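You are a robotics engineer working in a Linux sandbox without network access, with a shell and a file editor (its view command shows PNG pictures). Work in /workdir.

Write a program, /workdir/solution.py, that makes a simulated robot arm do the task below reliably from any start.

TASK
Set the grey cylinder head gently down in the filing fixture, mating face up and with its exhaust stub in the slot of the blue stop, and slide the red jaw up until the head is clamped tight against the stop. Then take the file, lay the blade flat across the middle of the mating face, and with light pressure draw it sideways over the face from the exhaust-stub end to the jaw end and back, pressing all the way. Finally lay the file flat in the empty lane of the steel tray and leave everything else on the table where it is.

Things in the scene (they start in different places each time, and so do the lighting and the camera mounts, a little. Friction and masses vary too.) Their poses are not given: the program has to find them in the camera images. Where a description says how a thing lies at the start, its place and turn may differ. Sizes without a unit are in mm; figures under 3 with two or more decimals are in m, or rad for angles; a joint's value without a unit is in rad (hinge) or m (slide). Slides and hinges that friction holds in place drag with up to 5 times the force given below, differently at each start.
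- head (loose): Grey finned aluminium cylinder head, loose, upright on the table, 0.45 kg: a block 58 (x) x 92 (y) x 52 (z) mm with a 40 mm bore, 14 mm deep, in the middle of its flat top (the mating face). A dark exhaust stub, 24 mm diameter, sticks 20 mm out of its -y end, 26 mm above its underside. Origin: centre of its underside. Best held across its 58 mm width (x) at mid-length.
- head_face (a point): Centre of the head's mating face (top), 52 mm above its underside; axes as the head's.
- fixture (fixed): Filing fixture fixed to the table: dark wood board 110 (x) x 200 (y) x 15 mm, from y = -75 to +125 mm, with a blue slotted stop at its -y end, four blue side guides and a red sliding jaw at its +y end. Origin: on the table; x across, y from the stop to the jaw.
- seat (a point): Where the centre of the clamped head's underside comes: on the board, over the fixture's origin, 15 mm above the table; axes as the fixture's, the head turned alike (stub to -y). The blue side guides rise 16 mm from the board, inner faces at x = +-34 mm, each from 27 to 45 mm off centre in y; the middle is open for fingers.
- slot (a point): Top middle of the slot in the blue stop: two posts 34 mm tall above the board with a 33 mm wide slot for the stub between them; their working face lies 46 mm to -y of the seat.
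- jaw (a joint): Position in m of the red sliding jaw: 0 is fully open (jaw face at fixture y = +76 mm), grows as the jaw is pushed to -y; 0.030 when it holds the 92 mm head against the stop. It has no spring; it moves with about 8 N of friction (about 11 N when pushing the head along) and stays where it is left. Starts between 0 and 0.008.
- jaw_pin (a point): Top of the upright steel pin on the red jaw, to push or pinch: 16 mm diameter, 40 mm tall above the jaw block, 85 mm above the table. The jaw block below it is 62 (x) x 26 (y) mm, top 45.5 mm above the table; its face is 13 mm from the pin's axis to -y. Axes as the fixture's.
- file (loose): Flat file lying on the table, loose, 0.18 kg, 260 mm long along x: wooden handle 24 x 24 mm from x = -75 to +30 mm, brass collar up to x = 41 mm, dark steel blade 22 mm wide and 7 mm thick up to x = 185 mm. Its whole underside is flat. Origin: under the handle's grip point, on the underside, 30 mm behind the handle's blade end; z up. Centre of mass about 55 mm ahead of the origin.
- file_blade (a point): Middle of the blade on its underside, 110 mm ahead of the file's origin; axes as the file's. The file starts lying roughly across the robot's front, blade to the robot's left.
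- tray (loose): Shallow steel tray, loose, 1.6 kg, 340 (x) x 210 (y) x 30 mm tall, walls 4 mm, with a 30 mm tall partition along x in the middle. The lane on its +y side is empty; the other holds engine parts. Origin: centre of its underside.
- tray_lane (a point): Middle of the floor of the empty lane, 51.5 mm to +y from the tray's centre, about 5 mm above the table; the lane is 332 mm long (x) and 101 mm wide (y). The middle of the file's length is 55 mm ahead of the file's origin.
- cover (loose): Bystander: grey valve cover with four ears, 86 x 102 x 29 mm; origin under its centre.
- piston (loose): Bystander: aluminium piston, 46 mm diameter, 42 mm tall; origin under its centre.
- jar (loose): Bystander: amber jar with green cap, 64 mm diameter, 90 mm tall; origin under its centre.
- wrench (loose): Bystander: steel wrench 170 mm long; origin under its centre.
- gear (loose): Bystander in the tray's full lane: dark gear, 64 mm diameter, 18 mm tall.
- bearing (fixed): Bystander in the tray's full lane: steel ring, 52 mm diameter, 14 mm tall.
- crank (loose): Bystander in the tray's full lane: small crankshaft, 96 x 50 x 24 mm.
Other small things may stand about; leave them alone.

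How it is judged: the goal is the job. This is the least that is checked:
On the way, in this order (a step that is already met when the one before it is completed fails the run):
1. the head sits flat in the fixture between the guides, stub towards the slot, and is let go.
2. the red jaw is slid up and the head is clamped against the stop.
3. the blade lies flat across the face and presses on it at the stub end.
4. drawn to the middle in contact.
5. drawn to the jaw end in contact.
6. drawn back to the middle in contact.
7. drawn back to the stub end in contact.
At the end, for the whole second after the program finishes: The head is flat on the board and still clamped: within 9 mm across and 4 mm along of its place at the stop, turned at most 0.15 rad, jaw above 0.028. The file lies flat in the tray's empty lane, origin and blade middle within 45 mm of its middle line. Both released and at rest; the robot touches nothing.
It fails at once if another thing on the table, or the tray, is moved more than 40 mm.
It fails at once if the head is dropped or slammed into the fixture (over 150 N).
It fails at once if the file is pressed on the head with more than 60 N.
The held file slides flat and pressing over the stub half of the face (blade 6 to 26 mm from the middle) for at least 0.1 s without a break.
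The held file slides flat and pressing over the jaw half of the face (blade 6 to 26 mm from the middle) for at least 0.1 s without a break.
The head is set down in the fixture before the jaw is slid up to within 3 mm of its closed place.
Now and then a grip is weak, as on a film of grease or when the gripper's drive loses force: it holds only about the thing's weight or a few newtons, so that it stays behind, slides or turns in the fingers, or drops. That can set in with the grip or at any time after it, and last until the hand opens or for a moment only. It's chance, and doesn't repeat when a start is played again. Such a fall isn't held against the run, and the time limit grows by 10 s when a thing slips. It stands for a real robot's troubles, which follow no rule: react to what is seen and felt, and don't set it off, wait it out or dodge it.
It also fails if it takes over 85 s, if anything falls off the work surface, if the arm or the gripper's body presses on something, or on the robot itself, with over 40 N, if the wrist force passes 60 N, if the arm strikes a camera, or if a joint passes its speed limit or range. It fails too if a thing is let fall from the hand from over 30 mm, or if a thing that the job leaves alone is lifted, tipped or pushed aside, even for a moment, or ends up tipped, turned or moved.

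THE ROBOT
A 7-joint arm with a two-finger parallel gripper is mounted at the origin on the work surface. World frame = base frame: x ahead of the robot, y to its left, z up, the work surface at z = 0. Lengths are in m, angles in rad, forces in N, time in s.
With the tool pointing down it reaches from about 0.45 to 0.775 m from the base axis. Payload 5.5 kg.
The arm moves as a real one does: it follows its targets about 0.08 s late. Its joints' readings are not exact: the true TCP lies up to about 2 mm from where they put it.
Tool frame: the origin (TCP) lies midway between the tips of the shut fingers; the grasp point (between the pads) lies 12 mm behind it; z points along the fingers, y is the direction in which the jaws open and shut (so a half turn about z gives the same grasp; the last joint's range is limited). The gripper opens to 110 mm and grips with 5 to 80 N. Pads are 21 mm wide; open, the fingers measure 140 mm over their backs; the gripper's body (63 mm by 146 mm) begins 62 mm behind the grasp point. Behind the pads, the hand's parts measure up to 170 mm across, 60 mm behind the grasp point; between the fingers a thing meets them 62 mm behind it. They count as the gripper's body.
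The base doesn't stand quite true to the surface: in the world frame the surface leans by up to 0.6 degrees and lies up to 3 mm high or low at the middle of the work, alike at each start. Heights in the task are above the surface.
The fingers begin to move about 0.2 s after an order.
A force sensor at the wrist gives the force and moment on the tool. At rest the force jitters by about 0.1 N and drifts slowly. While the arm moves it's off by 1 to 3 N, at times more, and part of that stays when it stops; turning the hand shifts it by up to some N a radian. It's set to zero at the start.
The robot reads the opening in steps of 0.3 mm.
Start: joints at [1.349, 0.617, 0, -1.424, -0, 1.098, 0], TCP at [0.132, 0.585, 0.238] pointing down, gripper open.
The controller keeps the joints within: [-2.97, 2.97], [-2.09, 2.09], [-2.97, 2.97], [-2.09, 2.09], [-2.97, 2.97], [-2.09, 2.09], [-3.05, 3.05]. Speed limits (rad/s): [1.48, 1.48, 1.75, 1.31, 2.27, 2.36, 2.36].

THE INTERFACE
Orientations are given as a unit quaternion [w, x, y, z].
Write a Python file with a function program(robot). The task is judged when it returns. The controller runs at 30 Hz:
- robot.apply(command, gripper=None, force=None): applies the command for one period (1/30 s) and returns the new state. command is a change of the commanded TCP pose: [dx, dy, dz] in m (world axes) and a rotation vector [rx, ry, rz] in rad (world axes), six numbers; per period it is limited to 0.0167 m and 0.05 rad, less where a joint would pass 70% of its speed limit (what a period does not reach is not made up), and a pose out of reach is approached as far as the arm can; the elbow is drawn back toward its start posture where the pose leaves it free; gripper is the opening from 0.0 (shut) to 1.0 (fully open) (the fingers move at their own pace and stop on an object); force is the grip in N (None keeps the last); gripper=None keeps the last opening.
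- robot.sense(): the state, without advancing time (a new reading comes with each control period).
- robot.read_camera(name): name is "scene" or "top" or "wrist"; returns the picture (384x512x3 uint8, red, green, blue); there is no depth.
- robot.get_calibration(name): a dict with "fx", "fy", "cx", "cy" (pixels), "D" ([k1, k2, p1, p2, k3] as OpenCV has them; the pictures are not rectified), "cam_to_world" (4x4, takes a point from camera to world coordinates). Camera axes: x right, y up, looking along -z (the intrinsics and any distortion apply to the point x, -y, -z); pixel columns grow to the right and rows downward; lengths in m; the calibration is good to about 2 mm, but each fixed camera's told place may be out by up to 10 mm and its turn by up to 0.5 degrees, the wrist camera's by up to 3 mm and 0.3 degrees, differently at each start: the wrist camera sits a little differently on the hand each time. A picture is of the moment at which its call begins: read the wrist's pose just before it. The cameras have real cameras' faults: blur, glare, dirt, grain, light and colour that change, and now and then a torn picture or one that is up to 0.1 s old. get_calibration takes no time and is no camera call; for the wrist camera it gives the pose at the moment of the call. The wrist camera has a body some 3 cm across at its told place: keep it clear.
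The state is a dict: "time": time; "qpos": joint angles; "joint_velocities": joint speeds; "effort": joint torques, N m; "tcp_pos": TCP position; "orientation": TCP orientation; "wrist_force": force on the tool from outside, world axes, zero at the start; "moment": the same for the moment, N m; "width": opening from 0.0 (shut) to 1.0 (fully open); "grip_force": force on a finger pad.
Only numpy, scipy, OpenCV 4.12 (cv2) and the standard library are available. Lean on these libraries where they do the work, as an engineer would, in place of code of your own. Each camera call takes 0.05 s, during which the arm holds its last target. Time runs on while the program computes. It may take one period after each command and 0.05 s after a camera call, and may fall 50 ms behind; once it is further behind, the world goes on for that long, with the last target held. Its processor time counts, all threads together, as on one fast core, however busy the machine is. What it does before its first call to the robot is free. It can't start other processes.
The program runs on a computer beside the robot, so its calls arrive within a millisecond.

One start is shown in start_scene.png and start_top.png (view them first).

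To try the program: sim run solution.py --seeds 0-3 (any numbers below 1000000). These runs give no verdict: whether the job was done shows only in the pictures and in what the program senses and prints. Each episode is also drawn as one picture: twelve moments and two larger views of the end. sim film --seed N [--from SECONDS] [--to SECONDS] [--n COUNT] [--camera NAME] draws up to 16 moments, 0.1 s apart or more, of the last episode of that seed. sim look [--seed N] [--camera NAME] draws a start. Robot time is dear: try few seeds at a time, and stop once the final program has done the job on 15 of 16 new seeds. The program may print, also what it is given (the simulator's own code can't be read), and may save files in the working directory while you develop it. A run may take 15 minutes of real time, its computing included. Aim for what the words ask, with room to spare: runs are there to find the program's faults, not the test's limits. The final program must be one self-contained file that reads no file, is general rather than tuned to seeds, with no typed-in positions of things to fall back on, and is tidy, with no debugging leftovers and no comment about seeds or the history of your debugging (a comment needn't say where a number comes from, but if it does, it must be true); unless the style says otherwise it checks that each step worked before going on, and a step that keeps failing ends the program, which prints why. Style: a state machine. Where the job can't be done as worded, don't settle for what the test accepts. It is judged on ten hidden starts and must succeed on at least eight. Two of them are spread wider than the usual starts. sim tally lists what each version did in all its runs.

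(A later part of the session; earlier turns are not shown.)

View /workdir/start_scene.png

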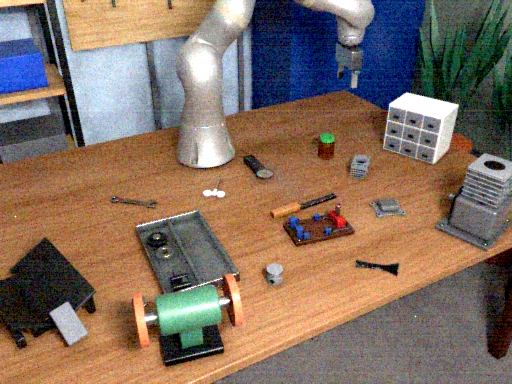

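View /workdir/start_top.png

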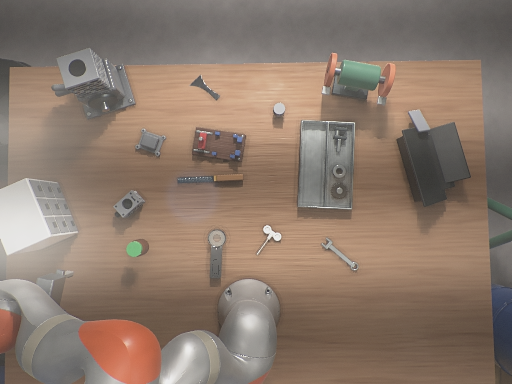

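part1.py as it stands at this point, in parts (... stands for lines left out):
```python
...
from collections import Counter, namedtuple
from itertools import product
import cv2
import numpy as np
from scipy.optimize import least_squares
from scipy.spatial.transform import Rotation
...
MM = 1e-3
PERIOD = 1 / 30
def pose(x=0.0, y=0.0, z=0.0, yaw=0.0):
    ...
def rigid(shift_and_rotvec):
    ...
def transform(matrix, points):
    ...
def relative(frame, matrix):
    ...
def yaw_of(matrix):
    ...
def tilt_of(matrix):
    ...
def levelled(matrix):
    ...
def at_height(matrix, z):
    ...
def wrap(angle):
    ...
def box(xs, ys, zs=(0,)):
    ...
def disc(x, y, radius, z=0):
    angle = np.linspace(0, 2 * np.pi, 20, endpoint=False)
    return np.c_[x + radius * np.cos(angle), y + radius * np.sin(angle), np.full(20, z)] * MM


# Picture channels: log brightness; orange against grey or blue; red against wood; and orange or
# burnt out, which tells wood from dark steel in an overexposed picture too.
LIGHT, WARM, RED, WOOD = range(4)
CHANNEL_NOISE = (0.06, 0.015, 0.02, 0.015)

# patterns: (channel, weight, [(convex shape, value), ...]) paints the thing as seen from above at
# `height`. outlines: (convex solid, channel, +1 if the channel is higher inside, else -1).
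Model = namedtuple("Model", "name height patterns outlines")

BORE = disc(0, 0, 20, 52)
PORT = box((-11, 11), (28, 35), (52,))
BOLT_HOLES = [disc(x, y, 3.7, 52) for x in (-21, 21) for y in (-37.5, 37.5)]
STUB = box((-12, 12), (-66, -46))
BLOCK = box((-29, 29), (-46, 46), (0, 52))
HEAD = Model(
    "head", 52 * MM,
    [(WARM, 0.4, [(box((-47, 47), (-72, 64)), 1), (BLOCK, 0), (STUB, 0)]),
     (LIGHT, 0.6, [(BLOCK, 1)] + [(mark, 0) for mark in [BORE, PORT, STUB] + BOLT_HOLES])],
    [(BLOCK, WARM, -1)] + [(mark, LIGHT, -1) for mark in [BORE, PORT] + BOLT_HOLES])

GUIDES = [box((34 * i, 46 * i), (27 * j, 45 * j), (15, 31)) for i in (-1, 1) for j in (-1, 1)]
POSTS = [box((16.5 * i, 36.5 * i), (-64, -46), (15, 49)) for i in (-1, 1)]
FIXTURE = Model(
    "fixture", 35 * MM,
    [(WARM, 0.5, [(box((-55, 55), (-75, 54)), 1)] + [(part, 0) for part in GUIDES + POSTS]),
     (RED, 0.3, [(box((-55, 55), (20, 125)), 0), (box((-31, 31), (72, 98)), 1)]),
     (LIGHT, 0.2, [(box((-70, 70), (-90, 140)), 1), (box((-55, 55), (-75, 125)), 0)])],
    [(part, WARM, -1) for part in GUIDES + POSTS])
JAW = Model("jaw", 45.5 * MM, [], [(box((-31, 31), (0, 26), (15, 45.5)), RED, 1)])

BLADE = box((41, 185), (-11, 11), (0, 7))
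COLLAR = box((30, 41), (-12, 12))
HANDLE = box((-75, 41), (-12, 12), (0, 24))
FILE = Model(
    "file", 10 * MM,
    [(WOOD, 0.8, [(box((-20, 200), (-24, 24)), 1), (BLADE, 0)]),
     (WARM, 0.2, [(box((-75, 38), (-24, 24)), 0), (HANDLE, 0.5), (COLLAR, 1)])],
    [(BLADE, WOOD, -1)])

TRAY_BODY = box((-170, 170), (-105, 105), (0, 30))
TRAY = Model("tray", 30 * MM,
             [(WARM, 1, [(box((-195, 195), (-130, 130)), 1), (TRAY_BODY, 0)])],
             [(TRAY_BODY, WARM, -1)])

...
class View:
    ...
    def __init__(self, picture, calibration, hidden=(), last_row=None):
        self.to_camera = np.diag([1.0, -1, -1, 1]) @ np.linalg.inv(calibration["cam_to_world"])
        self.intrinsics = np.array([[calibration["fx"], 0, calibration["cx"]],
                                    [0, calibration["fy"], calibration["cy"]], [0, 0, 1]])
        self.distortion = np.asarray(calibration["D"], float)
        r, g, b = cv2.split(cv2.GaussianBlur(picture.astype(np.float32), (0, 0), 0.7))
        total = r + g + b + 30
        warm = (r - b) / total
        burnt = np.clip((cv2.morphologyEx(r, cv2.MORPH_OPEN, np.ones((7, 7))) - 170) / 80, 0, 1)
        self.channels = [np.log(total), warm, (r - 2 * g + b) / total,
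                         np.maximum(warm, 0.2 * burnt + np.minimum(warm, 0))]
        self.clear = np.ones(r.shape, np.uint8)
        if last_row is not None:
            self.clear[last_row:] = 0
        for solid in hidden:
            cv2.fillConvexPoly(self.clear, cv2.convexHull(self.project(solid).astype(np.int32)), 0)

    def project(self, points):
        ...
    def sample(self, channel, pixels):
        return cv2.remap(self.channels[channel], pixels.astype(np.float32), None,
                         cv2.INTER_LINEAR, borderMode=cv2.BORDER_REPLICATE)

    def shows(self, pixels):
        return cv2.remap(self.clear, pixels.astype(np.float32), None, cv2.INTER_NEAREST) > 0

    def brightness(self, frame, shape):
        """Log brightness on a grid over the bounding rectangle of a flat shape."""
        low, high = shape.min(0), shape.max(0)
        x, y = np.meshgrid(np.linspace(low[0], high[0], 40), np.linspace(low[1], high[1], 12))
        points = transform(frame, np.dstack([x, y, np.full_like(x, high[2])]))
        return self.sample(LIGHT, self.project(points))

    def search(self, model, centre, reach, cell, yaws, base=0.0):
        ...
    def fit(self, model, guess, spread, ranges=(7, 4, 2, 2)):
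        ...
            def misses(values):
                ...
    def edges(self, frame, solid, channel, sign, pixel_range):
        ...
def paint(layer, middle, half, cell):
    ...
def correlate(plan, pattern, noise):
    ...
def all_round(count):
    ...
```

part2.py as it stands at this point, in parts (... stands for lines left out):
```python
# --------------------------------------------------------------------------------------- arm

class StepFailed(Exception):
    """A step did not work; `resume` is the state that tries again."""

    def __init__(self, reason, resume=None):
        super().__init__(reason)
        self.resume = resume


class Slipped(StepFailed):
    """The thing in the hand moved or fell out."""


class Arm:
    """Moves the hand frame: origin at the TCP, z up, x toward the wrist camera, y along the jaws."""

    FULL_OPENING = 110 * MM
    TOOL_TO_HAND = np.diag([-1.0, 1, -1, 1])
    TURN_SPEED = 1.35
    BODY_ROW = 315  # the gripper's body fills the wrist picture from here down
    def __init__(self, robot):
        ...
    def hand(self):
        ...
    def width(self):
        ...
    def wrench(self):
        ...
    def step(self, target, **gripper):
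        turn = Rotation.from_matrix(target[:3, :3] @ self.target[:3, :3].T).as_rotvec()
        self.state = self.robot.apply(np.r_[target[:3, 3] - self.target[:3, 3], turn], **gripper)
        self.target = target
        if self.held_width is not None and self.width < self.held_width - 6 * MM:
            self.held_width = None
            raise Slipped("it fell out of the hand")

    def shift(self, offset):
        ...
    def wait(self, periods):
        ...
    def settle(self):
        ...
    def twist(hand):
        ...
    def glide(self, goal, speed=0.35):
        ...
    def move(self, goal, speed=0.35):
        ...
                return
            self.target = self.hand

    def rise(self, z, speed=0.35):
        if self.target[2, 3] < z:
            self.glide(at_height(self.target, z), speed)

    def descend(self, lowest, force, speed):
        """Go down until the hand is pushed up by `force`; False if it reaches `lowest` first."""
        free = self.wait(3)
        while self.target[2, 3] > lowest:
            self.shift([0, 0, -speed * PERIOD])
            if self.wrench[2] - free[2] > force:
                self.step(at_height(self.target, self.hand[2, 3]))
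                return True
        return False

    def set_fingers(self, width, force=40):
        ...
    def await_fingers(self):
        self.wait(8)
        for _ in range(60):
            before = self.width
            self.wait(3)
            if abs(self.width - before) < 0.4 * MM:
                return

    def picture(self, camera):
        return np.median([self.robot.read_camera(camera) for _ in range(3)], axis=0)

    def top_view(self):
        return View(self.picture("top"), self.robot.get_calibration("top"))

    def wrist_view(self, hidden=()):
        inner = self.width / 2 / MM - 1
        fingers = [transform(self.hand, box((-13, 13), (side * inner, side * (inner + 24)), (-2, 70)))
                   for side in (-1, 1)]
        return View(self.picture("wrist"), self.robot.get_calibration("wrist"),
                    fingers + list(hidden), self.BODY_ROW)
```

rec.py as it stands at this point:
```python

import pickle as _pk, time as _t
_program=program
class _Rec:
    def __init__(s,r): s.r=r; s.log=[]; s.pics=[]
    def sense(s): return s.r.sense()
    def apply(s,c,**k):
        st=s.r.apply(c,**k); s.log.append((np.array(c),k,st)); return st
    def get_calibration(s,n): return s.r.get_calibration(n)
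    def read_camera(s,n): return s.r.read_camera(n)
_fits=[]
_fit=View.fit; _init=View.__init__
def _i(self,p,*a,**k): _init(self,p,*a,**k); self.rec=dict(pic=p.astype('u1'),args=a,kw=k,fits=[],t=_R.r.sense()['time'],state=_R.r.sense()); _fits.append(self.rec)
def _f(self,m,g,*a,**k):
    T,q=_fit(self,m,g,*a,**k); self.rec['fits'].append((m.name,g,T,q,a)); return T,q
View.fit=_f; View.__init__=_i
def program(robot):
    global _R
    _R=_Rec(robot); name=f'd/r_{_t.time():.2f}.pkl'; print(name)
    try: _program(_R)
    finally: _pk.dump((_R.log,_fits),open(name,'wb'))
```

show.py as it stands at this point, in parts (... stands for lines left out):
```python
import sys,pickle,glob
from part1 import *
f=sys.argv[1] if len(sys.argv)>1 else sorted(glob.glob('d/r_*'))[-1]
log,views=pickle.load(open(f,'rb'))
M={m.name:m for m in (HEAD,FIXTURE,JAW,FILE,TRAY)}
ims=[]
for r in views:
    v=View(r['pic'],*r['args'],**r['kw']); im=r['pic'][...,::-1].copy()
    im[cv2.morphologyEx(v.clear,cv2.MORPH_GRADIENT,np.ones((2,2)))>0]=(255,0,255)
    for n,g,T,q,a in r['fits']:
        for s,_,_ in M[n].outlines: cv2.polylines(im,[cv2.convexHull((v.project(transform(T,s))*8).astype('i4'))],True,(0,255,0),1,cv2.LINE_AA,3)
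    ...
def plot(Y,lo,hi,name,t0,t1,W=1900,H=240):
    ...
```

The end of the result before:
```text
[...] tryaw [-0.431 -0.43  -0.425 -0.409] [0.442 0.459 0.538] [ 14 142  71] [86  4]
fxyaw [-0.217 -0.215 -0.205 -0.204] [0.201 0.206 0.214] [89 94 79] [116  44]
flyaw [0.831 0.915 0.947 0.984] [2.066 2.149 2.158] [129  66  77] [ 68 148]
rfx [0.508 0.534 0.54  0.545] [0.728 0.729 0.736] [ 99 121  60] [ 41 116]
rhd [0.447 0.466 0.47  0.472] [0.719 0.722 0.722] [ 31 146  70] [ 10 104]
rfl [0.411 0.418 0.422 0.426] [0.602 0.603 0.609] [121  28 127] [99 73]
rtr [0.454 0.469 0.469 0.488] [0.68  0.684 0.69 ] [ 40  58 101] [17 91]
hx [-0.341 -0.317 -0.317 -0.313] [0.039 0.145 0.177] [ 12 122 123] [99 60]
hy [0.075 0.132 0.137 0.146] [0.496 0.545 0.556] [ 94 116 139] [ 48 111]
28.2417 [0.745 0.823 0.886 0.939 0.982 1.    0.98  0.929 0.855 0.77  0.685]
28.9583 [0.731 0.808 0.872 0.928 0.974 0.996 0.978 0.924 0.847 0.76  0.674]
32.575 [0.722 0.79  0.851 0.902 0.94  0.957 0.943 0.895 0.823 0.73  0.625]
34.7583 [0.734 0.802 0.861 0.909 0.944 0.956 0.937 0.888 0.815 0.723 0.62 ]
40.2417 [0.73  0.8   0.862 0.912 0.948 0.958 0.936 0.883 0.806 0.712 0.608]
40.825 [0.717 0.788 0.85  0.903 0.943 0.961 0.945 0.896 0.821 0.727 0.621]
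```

```bash
cd /workdir; python3 - <<'E'
s=open('part1.py').read()
s=s.replace('''JAW = Model("jaw", 45.5 * MM, [], [(box((-31, 31), (0, 26), (15, 45.5)), RED, 1)])''','''# The jaw's origin is on its face; the part next to the face is left out, as the head may hide it.
JAW = Model("jaw", 45.5 * MM, [], [(box((-31, 31), (12, 26), (15, 45.5)), RED, 1)])''')
s=s.replace('''    [(BLADE, WOOD, -1)])
''','''    [(BLADE, WOOD, -1)])
FILE_ON_STEEL = Model(
    "file on steel", 20 * MM,
    [(WARM, 0.7, [(box((-90, 190), (-26, 26)), 0), (HANDLE, 1)]),
     (LIGHT, 0.3, [(box((41, 195), (-24, 24)), 1), (BLADE, 0)])],
    [(HANDLE, WARM, 1), (BLADE, LIGHT, -1)])
''')
open('part1.py','w').write(s)
s=open('part2.py').read()
a=s.index('class StepFailed'); b=s.index('class Arm')
s=s[:a]+'''class StepFailed(Exception):
    """A step did not work; `resume` is the state that carries on from there."""

    def __init__(self, reason, resume):
        super().__init__(reason)
        self.resume = resume


class Dropped(Exception):
    """The fingers have closed on nothing while they should be holding a thing."""


'''+s[b:]
s=s.replace('''raise Slipped("it fell out of the hand")''','raise Dropped')
a=s.index('    def descend'); b=s.index('    def picture')
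s=s[:a]+'''    def descend(self, lowest, force, speed, free=None):
        """Go down until the hand is pushed up by `force`; False if it reaches `lowest` first."""
        free = self.wait(3) if free is None else free
        while self.target[2, 3] > lowest:
            self.shift([0, 0, -speed * PERIOD])
            if self.wrench[2] - free[2] > force:
                self.step(at_height(self.target, self.hand[2, 3]))
                return True
        return False

    def land(self, expected, force=3):
        """Go down to a contact expected at a height, creeping over the last part."""
        free = self.wait(3)
        return (self.descend(expected + 4 * MM, force, 0.018, free)
                or self.descend(expected - 8 * MM, force, 0.006, free))

    def set_fingers(self, width, force=None):
        self.held_width = None
        self.step(self.target, gripper=width / self.FULL_OPENING, force=force)

    def await_fingers(self):
        self.wait(7)
        for _ in range(40):
            before = self.width
            self.wait(3)
            if abs(self.width - before) < 0.4 * MM:
                return

    def grip(self, width, force):
        """Close on a thing of a known width; False if something else is in the fingers."""
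        self.set_fingers(0, force)
        self.await_fingers()
        if abs(self.width - width) < 4 * MM:
            self.held_width = self.width
        return self.held_width is not None

    def release(self, width):
        self.set_fingers(width)
        self.await_fingers()

'''+s[b:]
s=s.replace('''        fingers = [transform(self.hand, box((-13, 13), (side * inner, side * (inner + 24)), (-2, 70)))
                   for side in (-1, 1)]
''','''        fingers = [transform(self.hand, box((-12, 12), (i * inner, i * (inner + 20)), (-1, 70)))
                   for i in (-1, 1)]
''')
s=s.replace('''at_height(self.target, self.hand[2, 3]))''','''lifted(self.target, self.hand[2, 3] - self.target[2, 3]))''')
s=s.replace('''            self.glide(at_height(self.target, z), speed)''','''            self.glide(lifted(self.target, z - self.target[2, 3]), speed)''')
open('part2.py','w').write(s)
s=open('part1.py').read()
s=s.replace('''def wrap(''','''def lifted(matrix, rise):
    return pose(z=rise) @ matrix


def wrap(''')
open('part1.py','w').write(s)
E
cat > part3.py <<'E'
# --------------------------------------------------------------------------------------- job

QUARTER = np.pi / 2
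WORK_CENTRE, WORK_REACH = (0.55, 0.0), (0.3, 0.65)  # the part of the table the arm can work on
MAX_FAILURES = 4

BOARD_TOP, FACE_TOP, LANE_FLOOR = 15 * MM, 67 * MM, 5 * MM
LANE_OFFSET = 51.5 * MM
JAW_OPEN, JAW_CLOSED = 76 * MM, 46 * MM  # the jaw's face along the fixture's y
JAW_TO_TCP = 31.5 * MM  # face to pin axis, pin radius and half a finger's width
PUSH_HEIGHT = 68 * MM
PUSH_LIMIT = 52

LOOK_HEIGHT = 0.15
HEAD_WIDTH, HEAD_OPENING, HEAD_GRIP = 58 * MM, 80 * MM, 60
HEAD_GRASP_HEIGHT = 20 * MM
HEAD_CARRY_HEIGHT = 0.12
SEAT_GAP = 8 * MM  # left between the head and the stop for the jaw to close

FILE_WIDTH, FILE_OPENING, FILE_GRIP = 24 * MM, 38 * MM, 80
FILE_GRASP = 18 * MM  # ahead of the file's origin: the front of the handle
FILE_MIDDLE, BLADE_MIDDLE = 55 * MM, 110 * MM
TIP_CLEARANCE = 1.5 * MM  # fingertips above the file's underside
FILE_CARRY_HEIGHT = 0.19  # a blade that sags in the fingers still clears the fixture
STROKE, STROKE_SPEED = 33 * MM, 0.035
PRESS_FORCE, PRESS_GAIN = 7.0, 0.012 * MM

# How far a guess may be out when a fit starts: x, y, z and turns about them.
ON_PLANE = (0.01, 0.01, 0, 0, 0, 0.1)
LEVEL = (0.01, 0.01, 0.004, 0, 0, 0.1)
ANY_LEAN = (0.01, 0.01, 0.01, 0.1, 0.1, 0.1)
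GOOD_FIT = 0.45


def best_fit(view, model, guesses, spread, ranges=(9, 5, 3, 2), enough=0.65):
    """Fit from one guess after another until a fit is good enough; return the best."""
    best = (None, -1.0)
    for guess in guesses:
        best = max(best, view.fit(model, guess, spread, ranges), key=lambda fit: fit[1])
        if best[1] > enough:
            break
    return best


def fan(yaw, half_angle, step=0.05):
    count = int(half_angle / step)
    return yaw + step * np.arange(-count, count + 1)


class Job:
    """The state machine. A state returns the next state, or raises StepFailed to recover."""

    def __init__(self, robot):
        self.arm = Arm(robot)
        self.home = self.arm.hand
        self.fixture = self.tray = self.head = self.file = None
        self.fixture_measured = self.clamped = self.filed = self.file_slipped = False
        self.head_spot = self.file_spot = None  # free places to put a badly held thing back
        self.camera_side = QUARTER  # yaw of the hand in the fixture
        self.camera_error = 0.0  # how far the wrist camera sees things toward the hand's +y
        self.head_in_hand = self.file_in_hand = self.teeth = None

    def run(self):
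        state, failures = self.survey, Counter()
        while state is not None:
            try:
                state = self.perform(state)
            except StepFailed as failure:
                failures[state] += 1
                print(f"{self.arm.state['time']:.1f} s, {state.__name__}: {failure}")
                if failures[state] >= MAX_FAILURES:
                    print(f"Giving up: {state.__name__} keeps failing.")
                    return
                state = failure.resume
        print("Job done.")

    def perform(self, state):
        try:
            return state()
        except Dropped:
            self.arm.set_fingers(HEAD_OPENING)
            if not self.clamped:
                self.head = at_height(self.arm.hand @ self.head_in_hand, self.table)
                raise StepFailed("the head slipped out of the hand", self.find_head) from None
            self.file = at_height(self.arm.hand @ self.file_in_hand, self.table)
            self.file_slipped = True
            raise StepFailed("the file slipped out of the hand", self.find_file) from None

    # ---- helpers

    @property
    def table(self):
        return self.fixture[2, 3]

    @property
    def lane(self):
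        return self.tray @ pose(0, LANE_OFFSET, LANE_FLOOR)

    def look(self, goal, height=LOOK_HEIGHT):
        self.arm.rise(HEAD_CARRY_HEIGHT)
        self.arm.move(at_height(goal, height))
        return self.arm.wrist_view()

    def look_at_fixture(self):
        back = -20 * MM if self.camera_side > 0 else 10 * MM
        return self.look(self.fixture @ pose(0, back, 0, self.camera_side))

    def corrected(self, seen, hand=None):
        """Take the wrist camera's sideways error out of a pose seen from this hand pose."""
        hand = self.arm.hand if hand is None else hand
        return pose(*(-self.camera_error * hand[:3, 1])) @ seen

    def head_side(self):
        """Which of the two grasps across the head twists the wrist less."""
        return min((QUARTER, -QUARTER),
                   key=lambda side: abs(self.arm.twist(self.head @ pose(yaw=side))))

    # ---- finding things

    def survey(self):
        """Park the arm and find roughly, from above, whatever is still needed."""
        if self.fixture is not None:
            self.arm.rise(FILE_CARRY_HEIGHT)
            self.arm.move(self.home, 0.45)
        view = self.arm.top_view()

        def spot(models, cell, yaws, least_score):
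            model, (found, score) = max(
                ((model, view.search(model, WORK_CENTRE, WORK_REACH, cell, yaws))
                 for model in models), key=lambda match: match[1][1])
            if score < least_score:
                raise StepFailed(f"no {model.name} to be seen from above", self.survey)
            return view.fit(model, found, ON_PLANE, (3, 2, 2))[0]

        if not self.fixture_measured:
            self.fixture = spot([FIXTURE], 6 * MM, all_round(36), 0.45)
            tray = spot([TRAY], 10 * MM, fan(0, QUARTER, 0.1), 0.6)
            self.tray = min((tray, tray @ pose(yaw=np.pi)), key=lambda turned: view.brightness(
                turned, box((-150, 150), (20, 85), (5,))).std())
        if self.clamped:
            self.file = spot([FILE, FILE_ON_STEEL], 5 * MM, all_round(80), 0.5)
            return self.find_file
        self.head = spot([HEAD], 5 * MM, all_round(24), 0.5)
        if self.file is None:
            self.file = spot([FILE], 5 * MM, fan(QUARTER, 1.3, 0.07), 0.55)
        return self.find_head if self.fixture_measured else self.measure_fixture

    def measure_fixture(self):
        """Measure the fixture with the hand turned as it will be when it sets the head down."""
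        self.camera_side = self.head_side()
        view = self.look_at_fixture()
        rough, _ = view.search(FIXTURE, transform(self.fixture, [0, 25 * MM, 0]), (0.04, 0.04),
                               3 * MM, fan(yaw_of(self.fixture), 0.15))
        fixture, quality = view.fit(FIXTURE, rough, LEVEL)
        if quality < GOOD_FIT:
            raise StepFailed("the fixture is not clearly seen", self.survey)
        fixture = self.corrected(fixture)
        if not self.fixture_measured:
            top_camera_error = pose(*(fixture[:3, 3] - self.fixture[:3, 3]))
            self.head, self.file, self.tray = (top_camera_error @ thing
                                               for thing in (self.head, self.file, self.tray))
        self.fixture, self.fixture_measured = fixture, True
        return self.find_head

    def find_head(self):
        self.arm.set_fingers(HEAD_OPENING + 20 * MM)
        for height, reach in ((LOOK_HEIGHT, 0.05), (0.22, 0.15), (LOOK_HEIGHT, 0.05)):
            side = self.head_side()
            view = self.look(self.head @ pose(yaw=side) @ pose(-30 * MM), height)
            rough, score = view.search(HEAD, self.head[:2, 3], (reach, reach), 3 * MM,
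                                       all_round(40), self.table)
            head, quality = view.fit(HEAD, rough, LEVEL)
            if quality < 0.65:
                head, quality = self.fit_leaning_head(view, rough, (head, quality))
            if score > 0.55 or quality > GOOD_FIT:
                port, plain = (view.brightness(head @ pose(yaw=yaw), PORT).mean()
                               for yaw in (0, np.pi))
                self.head = self.corrected(head if port < plain else head @ pose(yaw=np.pi))
            if quality > GOOD_FIT and height == LOOK_HEIGHT:
                return self.pick_head
        raise StepFailed("the head is not seen upright where it was expected", self.survey)

    @staticmethod
    def fit_leaning_head(view, rough, level_fit):
        """Fit a head that may have come to rest on top of something."""
        guesses = [view.raised(rough @ pose(yaw=yaw), HEAD.height, rise * MM)
                   for rise, yaw in product((0, 15, 30), (0, np.pi))]
        leaning_fit = best_fit(view, HEAD, guesses, ANY_LEAN, (12, 8, 5, 3, 2))
        return leaning_fit if leaning_fit[1] > level_fit[1] + 0.08 else level_fit

    # ---- the head

    def pick_head(self):
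        arm = self.arm
        if self.head_spot is None:
            self.head_spot = self.head
        grasp = min((levelled(self.head @ pose(0, 0, HEAD_GRASP_HEIGHT, side))
                     for side in (QUARTER, -QUARTER)),
                    key=lambda hand: abs(yaw_of(relative(arm.hand, hand))))
        arm.set_fingers(HEAD_OPENING)
        arm.glide(lifted(grasp, 55 * MM))
        if tilt_of(self.head) > 0.05:
            arm.settle()
            arm.descend(grasp[2, 3], 5, 0.02)
        else:
            arm.move(grasp, 0.15)
        self.head_in_hand = relative(arm.target, self.head)
        if not arm.grip(HEAD_WIDTH, HEAD_GRIP):
            arm.release(HEAD_OPENING)
            raise StepFailed("the fingers did not close across the head", self.find_head)
        grasp = arm.target
        arm.move(lifted(grasp, 15 * MM), 0.1)
        expected = self.head_in_hand
        if not self.see_head_in_hand() or self.head_in_hand[2, 3] < expected[2, 3] - 5 * MM:
            arm.descend(grasp[2, 3], 5, 0.018)
            arm.release(HEAD_OPENING)
            raise StepFailed("the head did not come up with the hand", self.find_head)
        return self.seat_head

    def see_head_in_hand(self):
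        """Update how the head sits in the fingers, and from that the camera's sideways error."""
        view, hand = self.arm.wrist_view(), self.arm.hand
        side = QUARTER * np.sign(yaw_of(self.head_in_hand))
        square = pose(self.head_in_hand[0, 3], self.camera_error, self.head_in_hand[2, 3], side)
        guesses = [hand @ square @ rigid([0, 0, -slide * MM, lean, 0, 0])
                   for lean, slide in product((0, -0.2, 0.2), (0, 7, 14, 21))]
        head, quality = best_fit(view, HEAD, guesses, (0.01, 0.01, 0.005, 0.05, 0, 0.01),
                                 enough=0.6)
        if quality < GOOD_FIT:
            return False
        seen = relative(hand, head)
        change, self.camera_error = seen[1, 3] - self.camera_error, seen[1, 3]
        self.fixture = self.fixture @ pose(change * np.sign(self.camera_side))
        lean = Rotation.from_matrix(relative(square, seen)[:3, :3]).as_rotvec()[0]
        self.head_in_hand = (pose(seen[0, 3], 0, seen[2, 3], side)
                             @ rigid([0, 0, 0, lean if abs(lean) > 0.03 else 0, 0, 0]))
        return True

    def seat_head(self):
        arm = self.arm

        def seated_hand():
            return self.fixture @ pose(0, SEAT_GAP, BOARD_TOP) @ np.linalg.inv(self.head_in_hand)

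        arm.rise(HEAD_CARRY_HEIGHT, 0.25)
        arm.glide(at_height(seated_hand(), HEAD_CARRY_HEIGHT), 0.3)
        arm.move(lifted(seated_hand(), 45 * MM), 0.2)
        if not self.see_head_in_hand() or tilt_of(self.head_in_hand) > 0.4:
            raise StepFailed("the head has moved too far in the fingers", self.put_head_back)
        goal = seated_hand()
        arm.move(lifted(goal, 26 * MM), 0.1)
        arm.land(goal[2, 3])
        if arm.hand[2, 3] > goal[2, 3] + 6 * MM:
            self.see_head_in_hand()
            if arm.hand[2, 3] > seated_hand()[2, 3] + 6 * MM:
                raise StepFailed("the head caught on the fixture", self.put_head_back)
        self.head = levelled(arm.hand @ self.head_in_hand)
        self.camera_side = QUARTER * np.sign(yaw_of(relative(self.fixture, arm.hand)))
        arm.release(HEAD_OPENING)
        return self.check_seat

    def put_head_back(self):
        arm = self.arm
        goal = levelled(self.head_spot @ np.linalg.inv(self.head_in_hand))
        arm.rise(HEAD_CARRY_HEIGHT, 0.25)
        arm.glide(at_height(goal, HEAD_CARRY_HEIGHT), 0.3)
        arm.move(lifted(goal, 30 * MM), 0.2)
        arm.land(goal[2, 3])
        arm.release(HEAD_OPENING)
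        self.head = self.head_spot
        return self.measure_fixture

    def see_head_in_fixture(self, view, gaps):
        """The head's pose relative to its seat, or None if it does not sit flat in the fixture."""
        seat = self.fixture @ pose(z=BOARD_TOP)
        head, quality = best_fit(view, HEAD, [seat @ pose(0, gap) for gap in gaps], LEVEL)
        leaning, _ = view.fit(HEAD, head, ANY_LEAN, (4, 2))
        place = relative(seat, self.corrected(head))
        flat = abs(place[2, 3]) < 6 * MM and tilt_of(leaning) < 0.1
        between_guides = abs(place[0, 3]) < 7 * MM and abs(yaw_of(place)) < 0.13
        return place if quality > GOOD_FIT and flat and between_guides else None

    def check_seat(self):
        if self.see_head_in_fixture(self.look_at_fixture(), (SEAT_GAP, 0, 2 * SEAT_GAP)) is None:
            raise StepFailed("the head does not sit flat between the guides", self.find_head)
        return self.clamp

    def clamp(self):
        """Push the pin with the shut fingers until the jaw stalls at its closed place."""
        arm = self.arm
        forward = -self.fixture[:3, 1]
        start = self.fixture @ pose(0, JAW_OPEN + JAW_TO_TCP + 7 * MM, PUSH_HEIGHT,
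                                    self.camera_side)
        arm.set_fingers(0, 60)
        arm.glide(at_height(start, HEAD_CARRY_HEIGHT))
        arm.await_fingers()
        arm.move(start, 0.2)
        free = arm.wait(3)
        forces, gaps = [], []
        while True:
            forces.append(np.linalg.norm((arm.wrench - free)[:3]))
            gaps.append(relative(self.fixture, arm.hand)[1, 3] - JAW_TO_TCP - JAW_CLOSED)
            stalled = (gaps[-1] < 6 * MM and len(gaps) > 8 and gaps[-7] - gaps[-1] < 0.6 * MM
                       and forces[-1] > max(25, forces[-7] + 8))
            if stalled or forces[-1] > PUSH_LIMIT or gaps[-1] < -8 * MM:
                break
            careful = gaps[-1] < 5 * MM or forces[-1] > 35
            arm.shift(forward * PERIOD * (0.009 if careful else 0.022))
        arm.glide(pose(*(-8 * MM * forward)) @ arm.hand, 0.1)
        arm.set_fingers(FILE_OPENING)
        if abs(gaps[-1]) > 7 * MM:
            raise StepFailed(f"the jaw stopped {gaps[-1] / MM:.0f} mm from closed", self.check_seat)
        return self.check_clamp

    def check_clamp(self):
        view = self.look_at_fixture()
        place = self.see_head_in_fixture(view, (0, SEAT_GAP))
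        if place is None:
            raise StepFailed("the head is not seen flat in the fixture", self.check_clamp)
        jaw, quality = view.fit(JAW, self.fixture @ pose(0, JAW_CLOSED), (0.005, 0.01, 0, 0, 0, 0),
                                (10, 4, 2))
        jaw_gap = relative(self.fixture, jaw)[1, 3] - JAW_CLOSED
        if quality < 0.25 or jaw_gap > 2 * MM or place[1, 3] > 2.5 * MM:
            raise StepFailed("the jaw does not hold the head against the stop", self.clamp)
        self.clamped = True
        return None if self.filed else self.find_file

    # ---- the file

    def see_file(self, view, reach, half_angle):
        """Look for the file near its last known pose, on the table or on top of something."""
        centre = transform(self.file, [FILE_MIDDLE, 0, 0])
        yaws = fan(yaw_of(self.file), half_angle)
        in_tray = (abs(relative(self.tray, pose(*centre))[:2, 3]) < (0.17, 0.105)).all()
        model, base = (FILE_ON_STEEL, self.lane[2, 3]) if in_tray else (FILE, self.table)
        rough, score = view.search(model, centre, (reach, reach), 4 * MM, yaws, base)
        file, quality = view.fit(model, rough, ON_PLANE)
        return self.corrected(file), score > 0.45 and quality > GOOD_FIT

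    def file_camera_pose(self):
        hand = levelled(self.file @ pose(75 * MM))
        twist = self.arm.twist(hand)
        return hand @ pose(yaw=np.clip(twist, -2.6, 2.6) - twist)

    def find_file(self):
        self.arm.set_fingers(FILE_OPENING)
        for height, reach, half_angle in ((0.18, 0.04, 0.25), (0.28, 0.14, 1.0),
                                          (0.18, 0.04, 0.25)):
            view = self.look(self.file_camera_pose(), height)
            file, found = self.see_file(view, reach, half_angle)
            if found:
                moved = np.linalg.norm(relative(self.file, file)[:2, 3])
                self.file = file
                if height < 0.2 and moved < 25 * MM:
                    return self.pick_file
        raise StepFailed("the file is not seen where it was expected", self.survey)

    def pick_file(self):
        arm = self.arm
        if self.file_spot is None:
            self.file_spot = self.file
        grasp = levelled(self.file @ pose(FILE_GRASP))
        arm.glide(lifted(grasp, 50 * MM))
        arm.move(lifted(grasp, 12 * MM), 0.15)
        if not arm.land(grasp[2, 3] + 2 * MM):
            raise StepFailed("the fingertips found no surface beside the file", self.find_file)
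        arm.move(lifted(arm.target, TIP_CLEARANCE))
        self.file_in_hand = pose(-FILE_GRASP, 0, -TIP_CLEARANCE)
        if not arm.grip(FILE_WIDTH, FILE_GRIP):
            arm.release(FILE_OPENING)
            raise StepFailed("the fingers did not close across the handle", self.find_file)
        self.teeth = self.sample_teeth(arm.wrist_view(), 0)
        grasp = arm.target
        arm.move(lifted(grasp, 20 * MM), 0.1)
        if not self.file_is_firm(arm.wrist_view()):
            arm.set_fingers(0, 10)
            arm.descend(grasp[2, 3], 8, 0.02)
            arm.release(FILE_OPENING)
            raise StepFailed("the file turned in the fingers as it was lifted", self.find_file)
        return self.stow_file if self.filed else self.draw_file

    def sample_teeth(self, view, pitch):
        """The held blade's teeth, as they would be seen if it had turned about the pads."""
        x, y = np.meshgrid(np.arange(30, 93, 0.5), np.arange(-7.0, 8))
        blade = np.dstack([x, y, np.full_like(x, -7)]) * MM
        pads = self.arm.hand @ rigid([0, self.camera_error, 12 * MM, 0, pitch, 0])
        light = view.sample(LIGHT, view.project(transform(pads, blade)))
        return (light - cv2.blur(light, (15, 1))).ravel()

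    def file_is_firm(self, view):
        """True if the file lies in the fingers as it did when they closed on it."""
        pitches = np.arange(-0.1, 0.101, 0.01)
        likeness = [np.corrcoef(self.sample_teeth(view, pitch), self.teeth)[0, 1]
                    for pitch in pitches]
        return max(likeness) > 0.55 and abs(pitches[np.argmax(likeness)]) < 0.035

    def require_firm_file(self, view):
        if not self.file_is_firm(view):
            self.file_slipped = True
            raise StepFailed("the file has turned in the fingers", self.put_file_back)

    def draw_file(self):
        """Lay the blade across the middle of the face, then draw it from end to end and back."""
        arm = self.arm
        middle = (self.fixture @ pose(-BLADE_MIDDLE, 0, FACE_TOP)
                  @ np.linalg.inv(self.file_in_hand))
        arm.rise(FILE_CARRY_HEIGHT)
        arm.move(at_height(middle, FILE_CARRY_HEIGHT))
        self.require_firm_file(arm.wrist_view())
        arm.move(lifted(middle, 8 * MM), 0.25)
        self.require_firm_file(arm.wrist_view())
        free = arm.wait(4)
        if not arm.descend(middle[2, 3] - 8 * MM, 3, 0.006, free):
            raise StepFailed("the blade found nothing to press on", self.put_file_back)
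        touch = arm.target[2, 3]
        self.press(middle, 0, 0, free, touch)
        unbroken = all(self.press(middle, start, end, free, touch) for start, end in
                       ((0, -STROKE), (-STROKE, STROKE), (STROKE, -STROKE)))
        self.require_firm_file(arm.wrist_view())
        if not unbroken:
            raise StepFailed("the blade did not press all the way", self.draw_file)
        self.filed = True
        return self.stow_file

    def press(self, middle, start, end, free, touch):
        """One stroke along the face under force control; False if the pressure is lost."""
        arm = self.arm
        share = np.linspace(0, 1, int(abs(end - start) / STROKE_SPEED / PERIOD) + 1)
        share = np.r_[share * share * (3 - 2 * share), np.ones(8)]
        z, slack = arm.target[2, 3], 0
        for y in start + (end - start) * share:
            force = arm.wrench[2] - free[2]
            slack = slack + 1 if force < 2.5 else 0
            if slack > 3 or z < touch - 4 * MM or force > 30:
                return False
            z += PRESS_GAIN * (force - PRESS_FORCE)
            arm.step(at_height(middle @ pose(0, y), z))
        return True

    def lay_file(self, place, firm):
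        """Lower the held file onto a surface and let go; a sagging blade may swing back level."""
        arm = self.arm
        goal = place @ np.linalg.inv(self.file_in_hand)
        if firm:
            arm.move(lifted(goal, 12 * MM), 0.25)
        else:
            arm.set_fingers(0, 15)
            arm.glide(at_height(goal, 0.12))
            arm.move(lifted(goal, 20 * MM), 0.1)
        arm.land(goal[2, 3] + 2 * MM, 3 if firm else 5)
        arm.release(FILE_OPENING)
        self.file = place

    def put_file_back(self):
        self.arm.rise(FILE_CARRY_HEIGHT)
        self.arm.glide(at_height(self.file_spot @ pose(FILE_GRASP), FILE_CARRY_HEIGHT))
        self.lay_file(self.file_spot, firm=False)
        return self.find_file

    def file_place_in_lane(self):
        """Centred in the empty lane, with the blade pointing away from the robot."""
        return min((self.lane @ pose(yaw=yaw) @ pose(-FILE_MIDDLE) for yaw in (0, np.pi)),
                   key=lambda place: abs(self.arm.twist(place)))

    def stow_file(self):
        arm = self.arm
        arm.rise(FILE_CARRY_HEIGHT)
        arm.move(at_height(self.file_place_in_lane() @ pose(FILE_GRASP), FILE_CARRY_HEIGHT))
        view = arm.wrist_view([transform(arm.hand, box((-80, 170), (-18, 18), (-20, 25)))])
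        tray, quality = view.fit(TRAY, self.tray, ON_PLANE, (16, 8, 4, 2))
        if quality < GOOD_FIT:
            raise StepFailed("the tray is not clearly seen", self.stow_file)
        self.tray = self.corrected(tray)
        firm = self.file_is_firm(view)
        place = self.file_place_in_lane()
        arm.glide(at_height(place @ pose(FILE_GRASP), 0.17))
        self.lay_file(place, firm)
        return self.check_file

    def check_file(self):
        file, found = self.see_file(self.look(self.file_camera_pose(), 0.18), 0.04, 0.25)
        ends = transform(relative(self.lane, file), [[-75 * MM, 0, 0], [185 * MM, 0, 0]])
        if not found or (abs(ends[:, :2]) > (0.168, 0.04)).any():
            raise StepFailed("the file is not seen lying in the lane", self.find_file)
        return self.check_clamp if self.file_slipped else None


def program(robot):
    Job(robot).run()
E
python3 - <<'E'
s=open('part1.py').read()
s=s.replace('''        self.to_camera =''','''        self.eye = np.asarray(calibration["cam_to_world"])[:3, 3]
        self.to_camera =''')
s=s.replace('''    def brightness(''','''    def raised(self, frame, height, rise):
        """The pose `rise` higher that puts the point `height` above its origin on the same pixel."""
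        sight = self.eye - transform(frame, [0, 0, height])
        return pose(*(sight * rise / sight[2])) @ frame

    def brightness(''')
open('part1.py','w').write(s)
s=open('rec.py').read()
s=s.replace("def program(robot):",'''_perform=Job.perform
def _p(self,state):
    _trace.append(f"{state.__name__}@{self.arm.state['time']:.1f}"); return _perform(self,state)
Job.perform=_p; _trace=[]
def program(robot):''').replace("    finally: ","    finally:\n        print(' '.join(_trace)); print(' '.join(f'{n[:4]}:{q:.2f}' for r in _fits for n,g,T,q,a in r['fits'][:4])); ")
open('rec.py','w').write(s)
E
sed -i 's/(HEAD,FIXTURE,JAW,FILE,TRAY)/(HEAD,FIXTURE,JAW,FILE,TRAY,FILE_ON_STEEL)/; s/for n,g,T,q,a in r\[.fits.\]:/for n,g,T,q,a in {f[0]:f for f in sorted(r["fits"],key=lambda f:f[3])}.values():/' show.py
cat > mk.sh <<'E'
cat part1.py part2.py part3.py > solution.py; cat solution.py rec.py > dev.py
E
sh mk.sh; sim run dev.py --seeds 1-2; python3 show.py
```

View /workdir/m.png

View /workdir/p.png

```text
seed 1: ran (59.32 s, 1.63 s of it while the program computed)
  peaks (forces smoothed over 0.04 s; joint_speed as a share of its limit): {'wrist_N': 32.34, 'joint_speed': 0.51}
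  printed:
    d/r_1799218042.56.pkl
    Job done.
    survey@0.0 measure_fixture@0.0 find_head@4.6 pick_head@7.3 seat_head@10.3 check_seat@18.9 clamp@20.0 check_clamp@24.6 find_file@25.7 pick_file@30.2 draw_file@36.3 stow_file@49.6 check_file@56.3
    fixt:0.94 tray:1.00 head:0.90 file:0.95 fixt:0.73 head:0.89 head:0.56 head:0.56 head:0.54 head:0.26 head:0.46 head:0.46 head:0.48 head:0.22 head:0.68 head:0.67 head:0.65 head:0.35 head:0.70 jaw:0.47 file:0.96 tray:0.88 file:0.51
seed 2: ran (54.62 s, 1.63 s of it while the program computed)
  peaks (forces smoothed over 0.04 s; joint_speed as a share of its limit): {'wrist_N': 33.51, 'joint_speed': 0.52}
  printed:
    d/r_1799218042.56.pkl
    Job done.
    survey@0.0 measure_fixture@0.0 find_head@4.7 pick_head@7.3 seat_head@10.0 check_seat@18.4 clamp@19.5 check_clamp@24.3 find_file@25.4 pick_file@29.1 draw_file@33.7 stow_file@45.5 check_file@51.6
    fixt:0.94 tray:0.94 head:0.99 file:0.95 fixt:0.84 head:0.89 head:0.52 head:0.52 head:0.51 head:0.29 head:0.48 head:0.47 head:0.40 head:0.24 head:0.71 head:0.73 head:0.71 head:0.73 jaw:0.36 file:0.89 tray:0.95 file:0.92
seed 1 drawn, picture: /workdir/pics/film_5_1.png
seed 2 drawn, picture: /workdir/pics/film_5_2.png
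2 run
```

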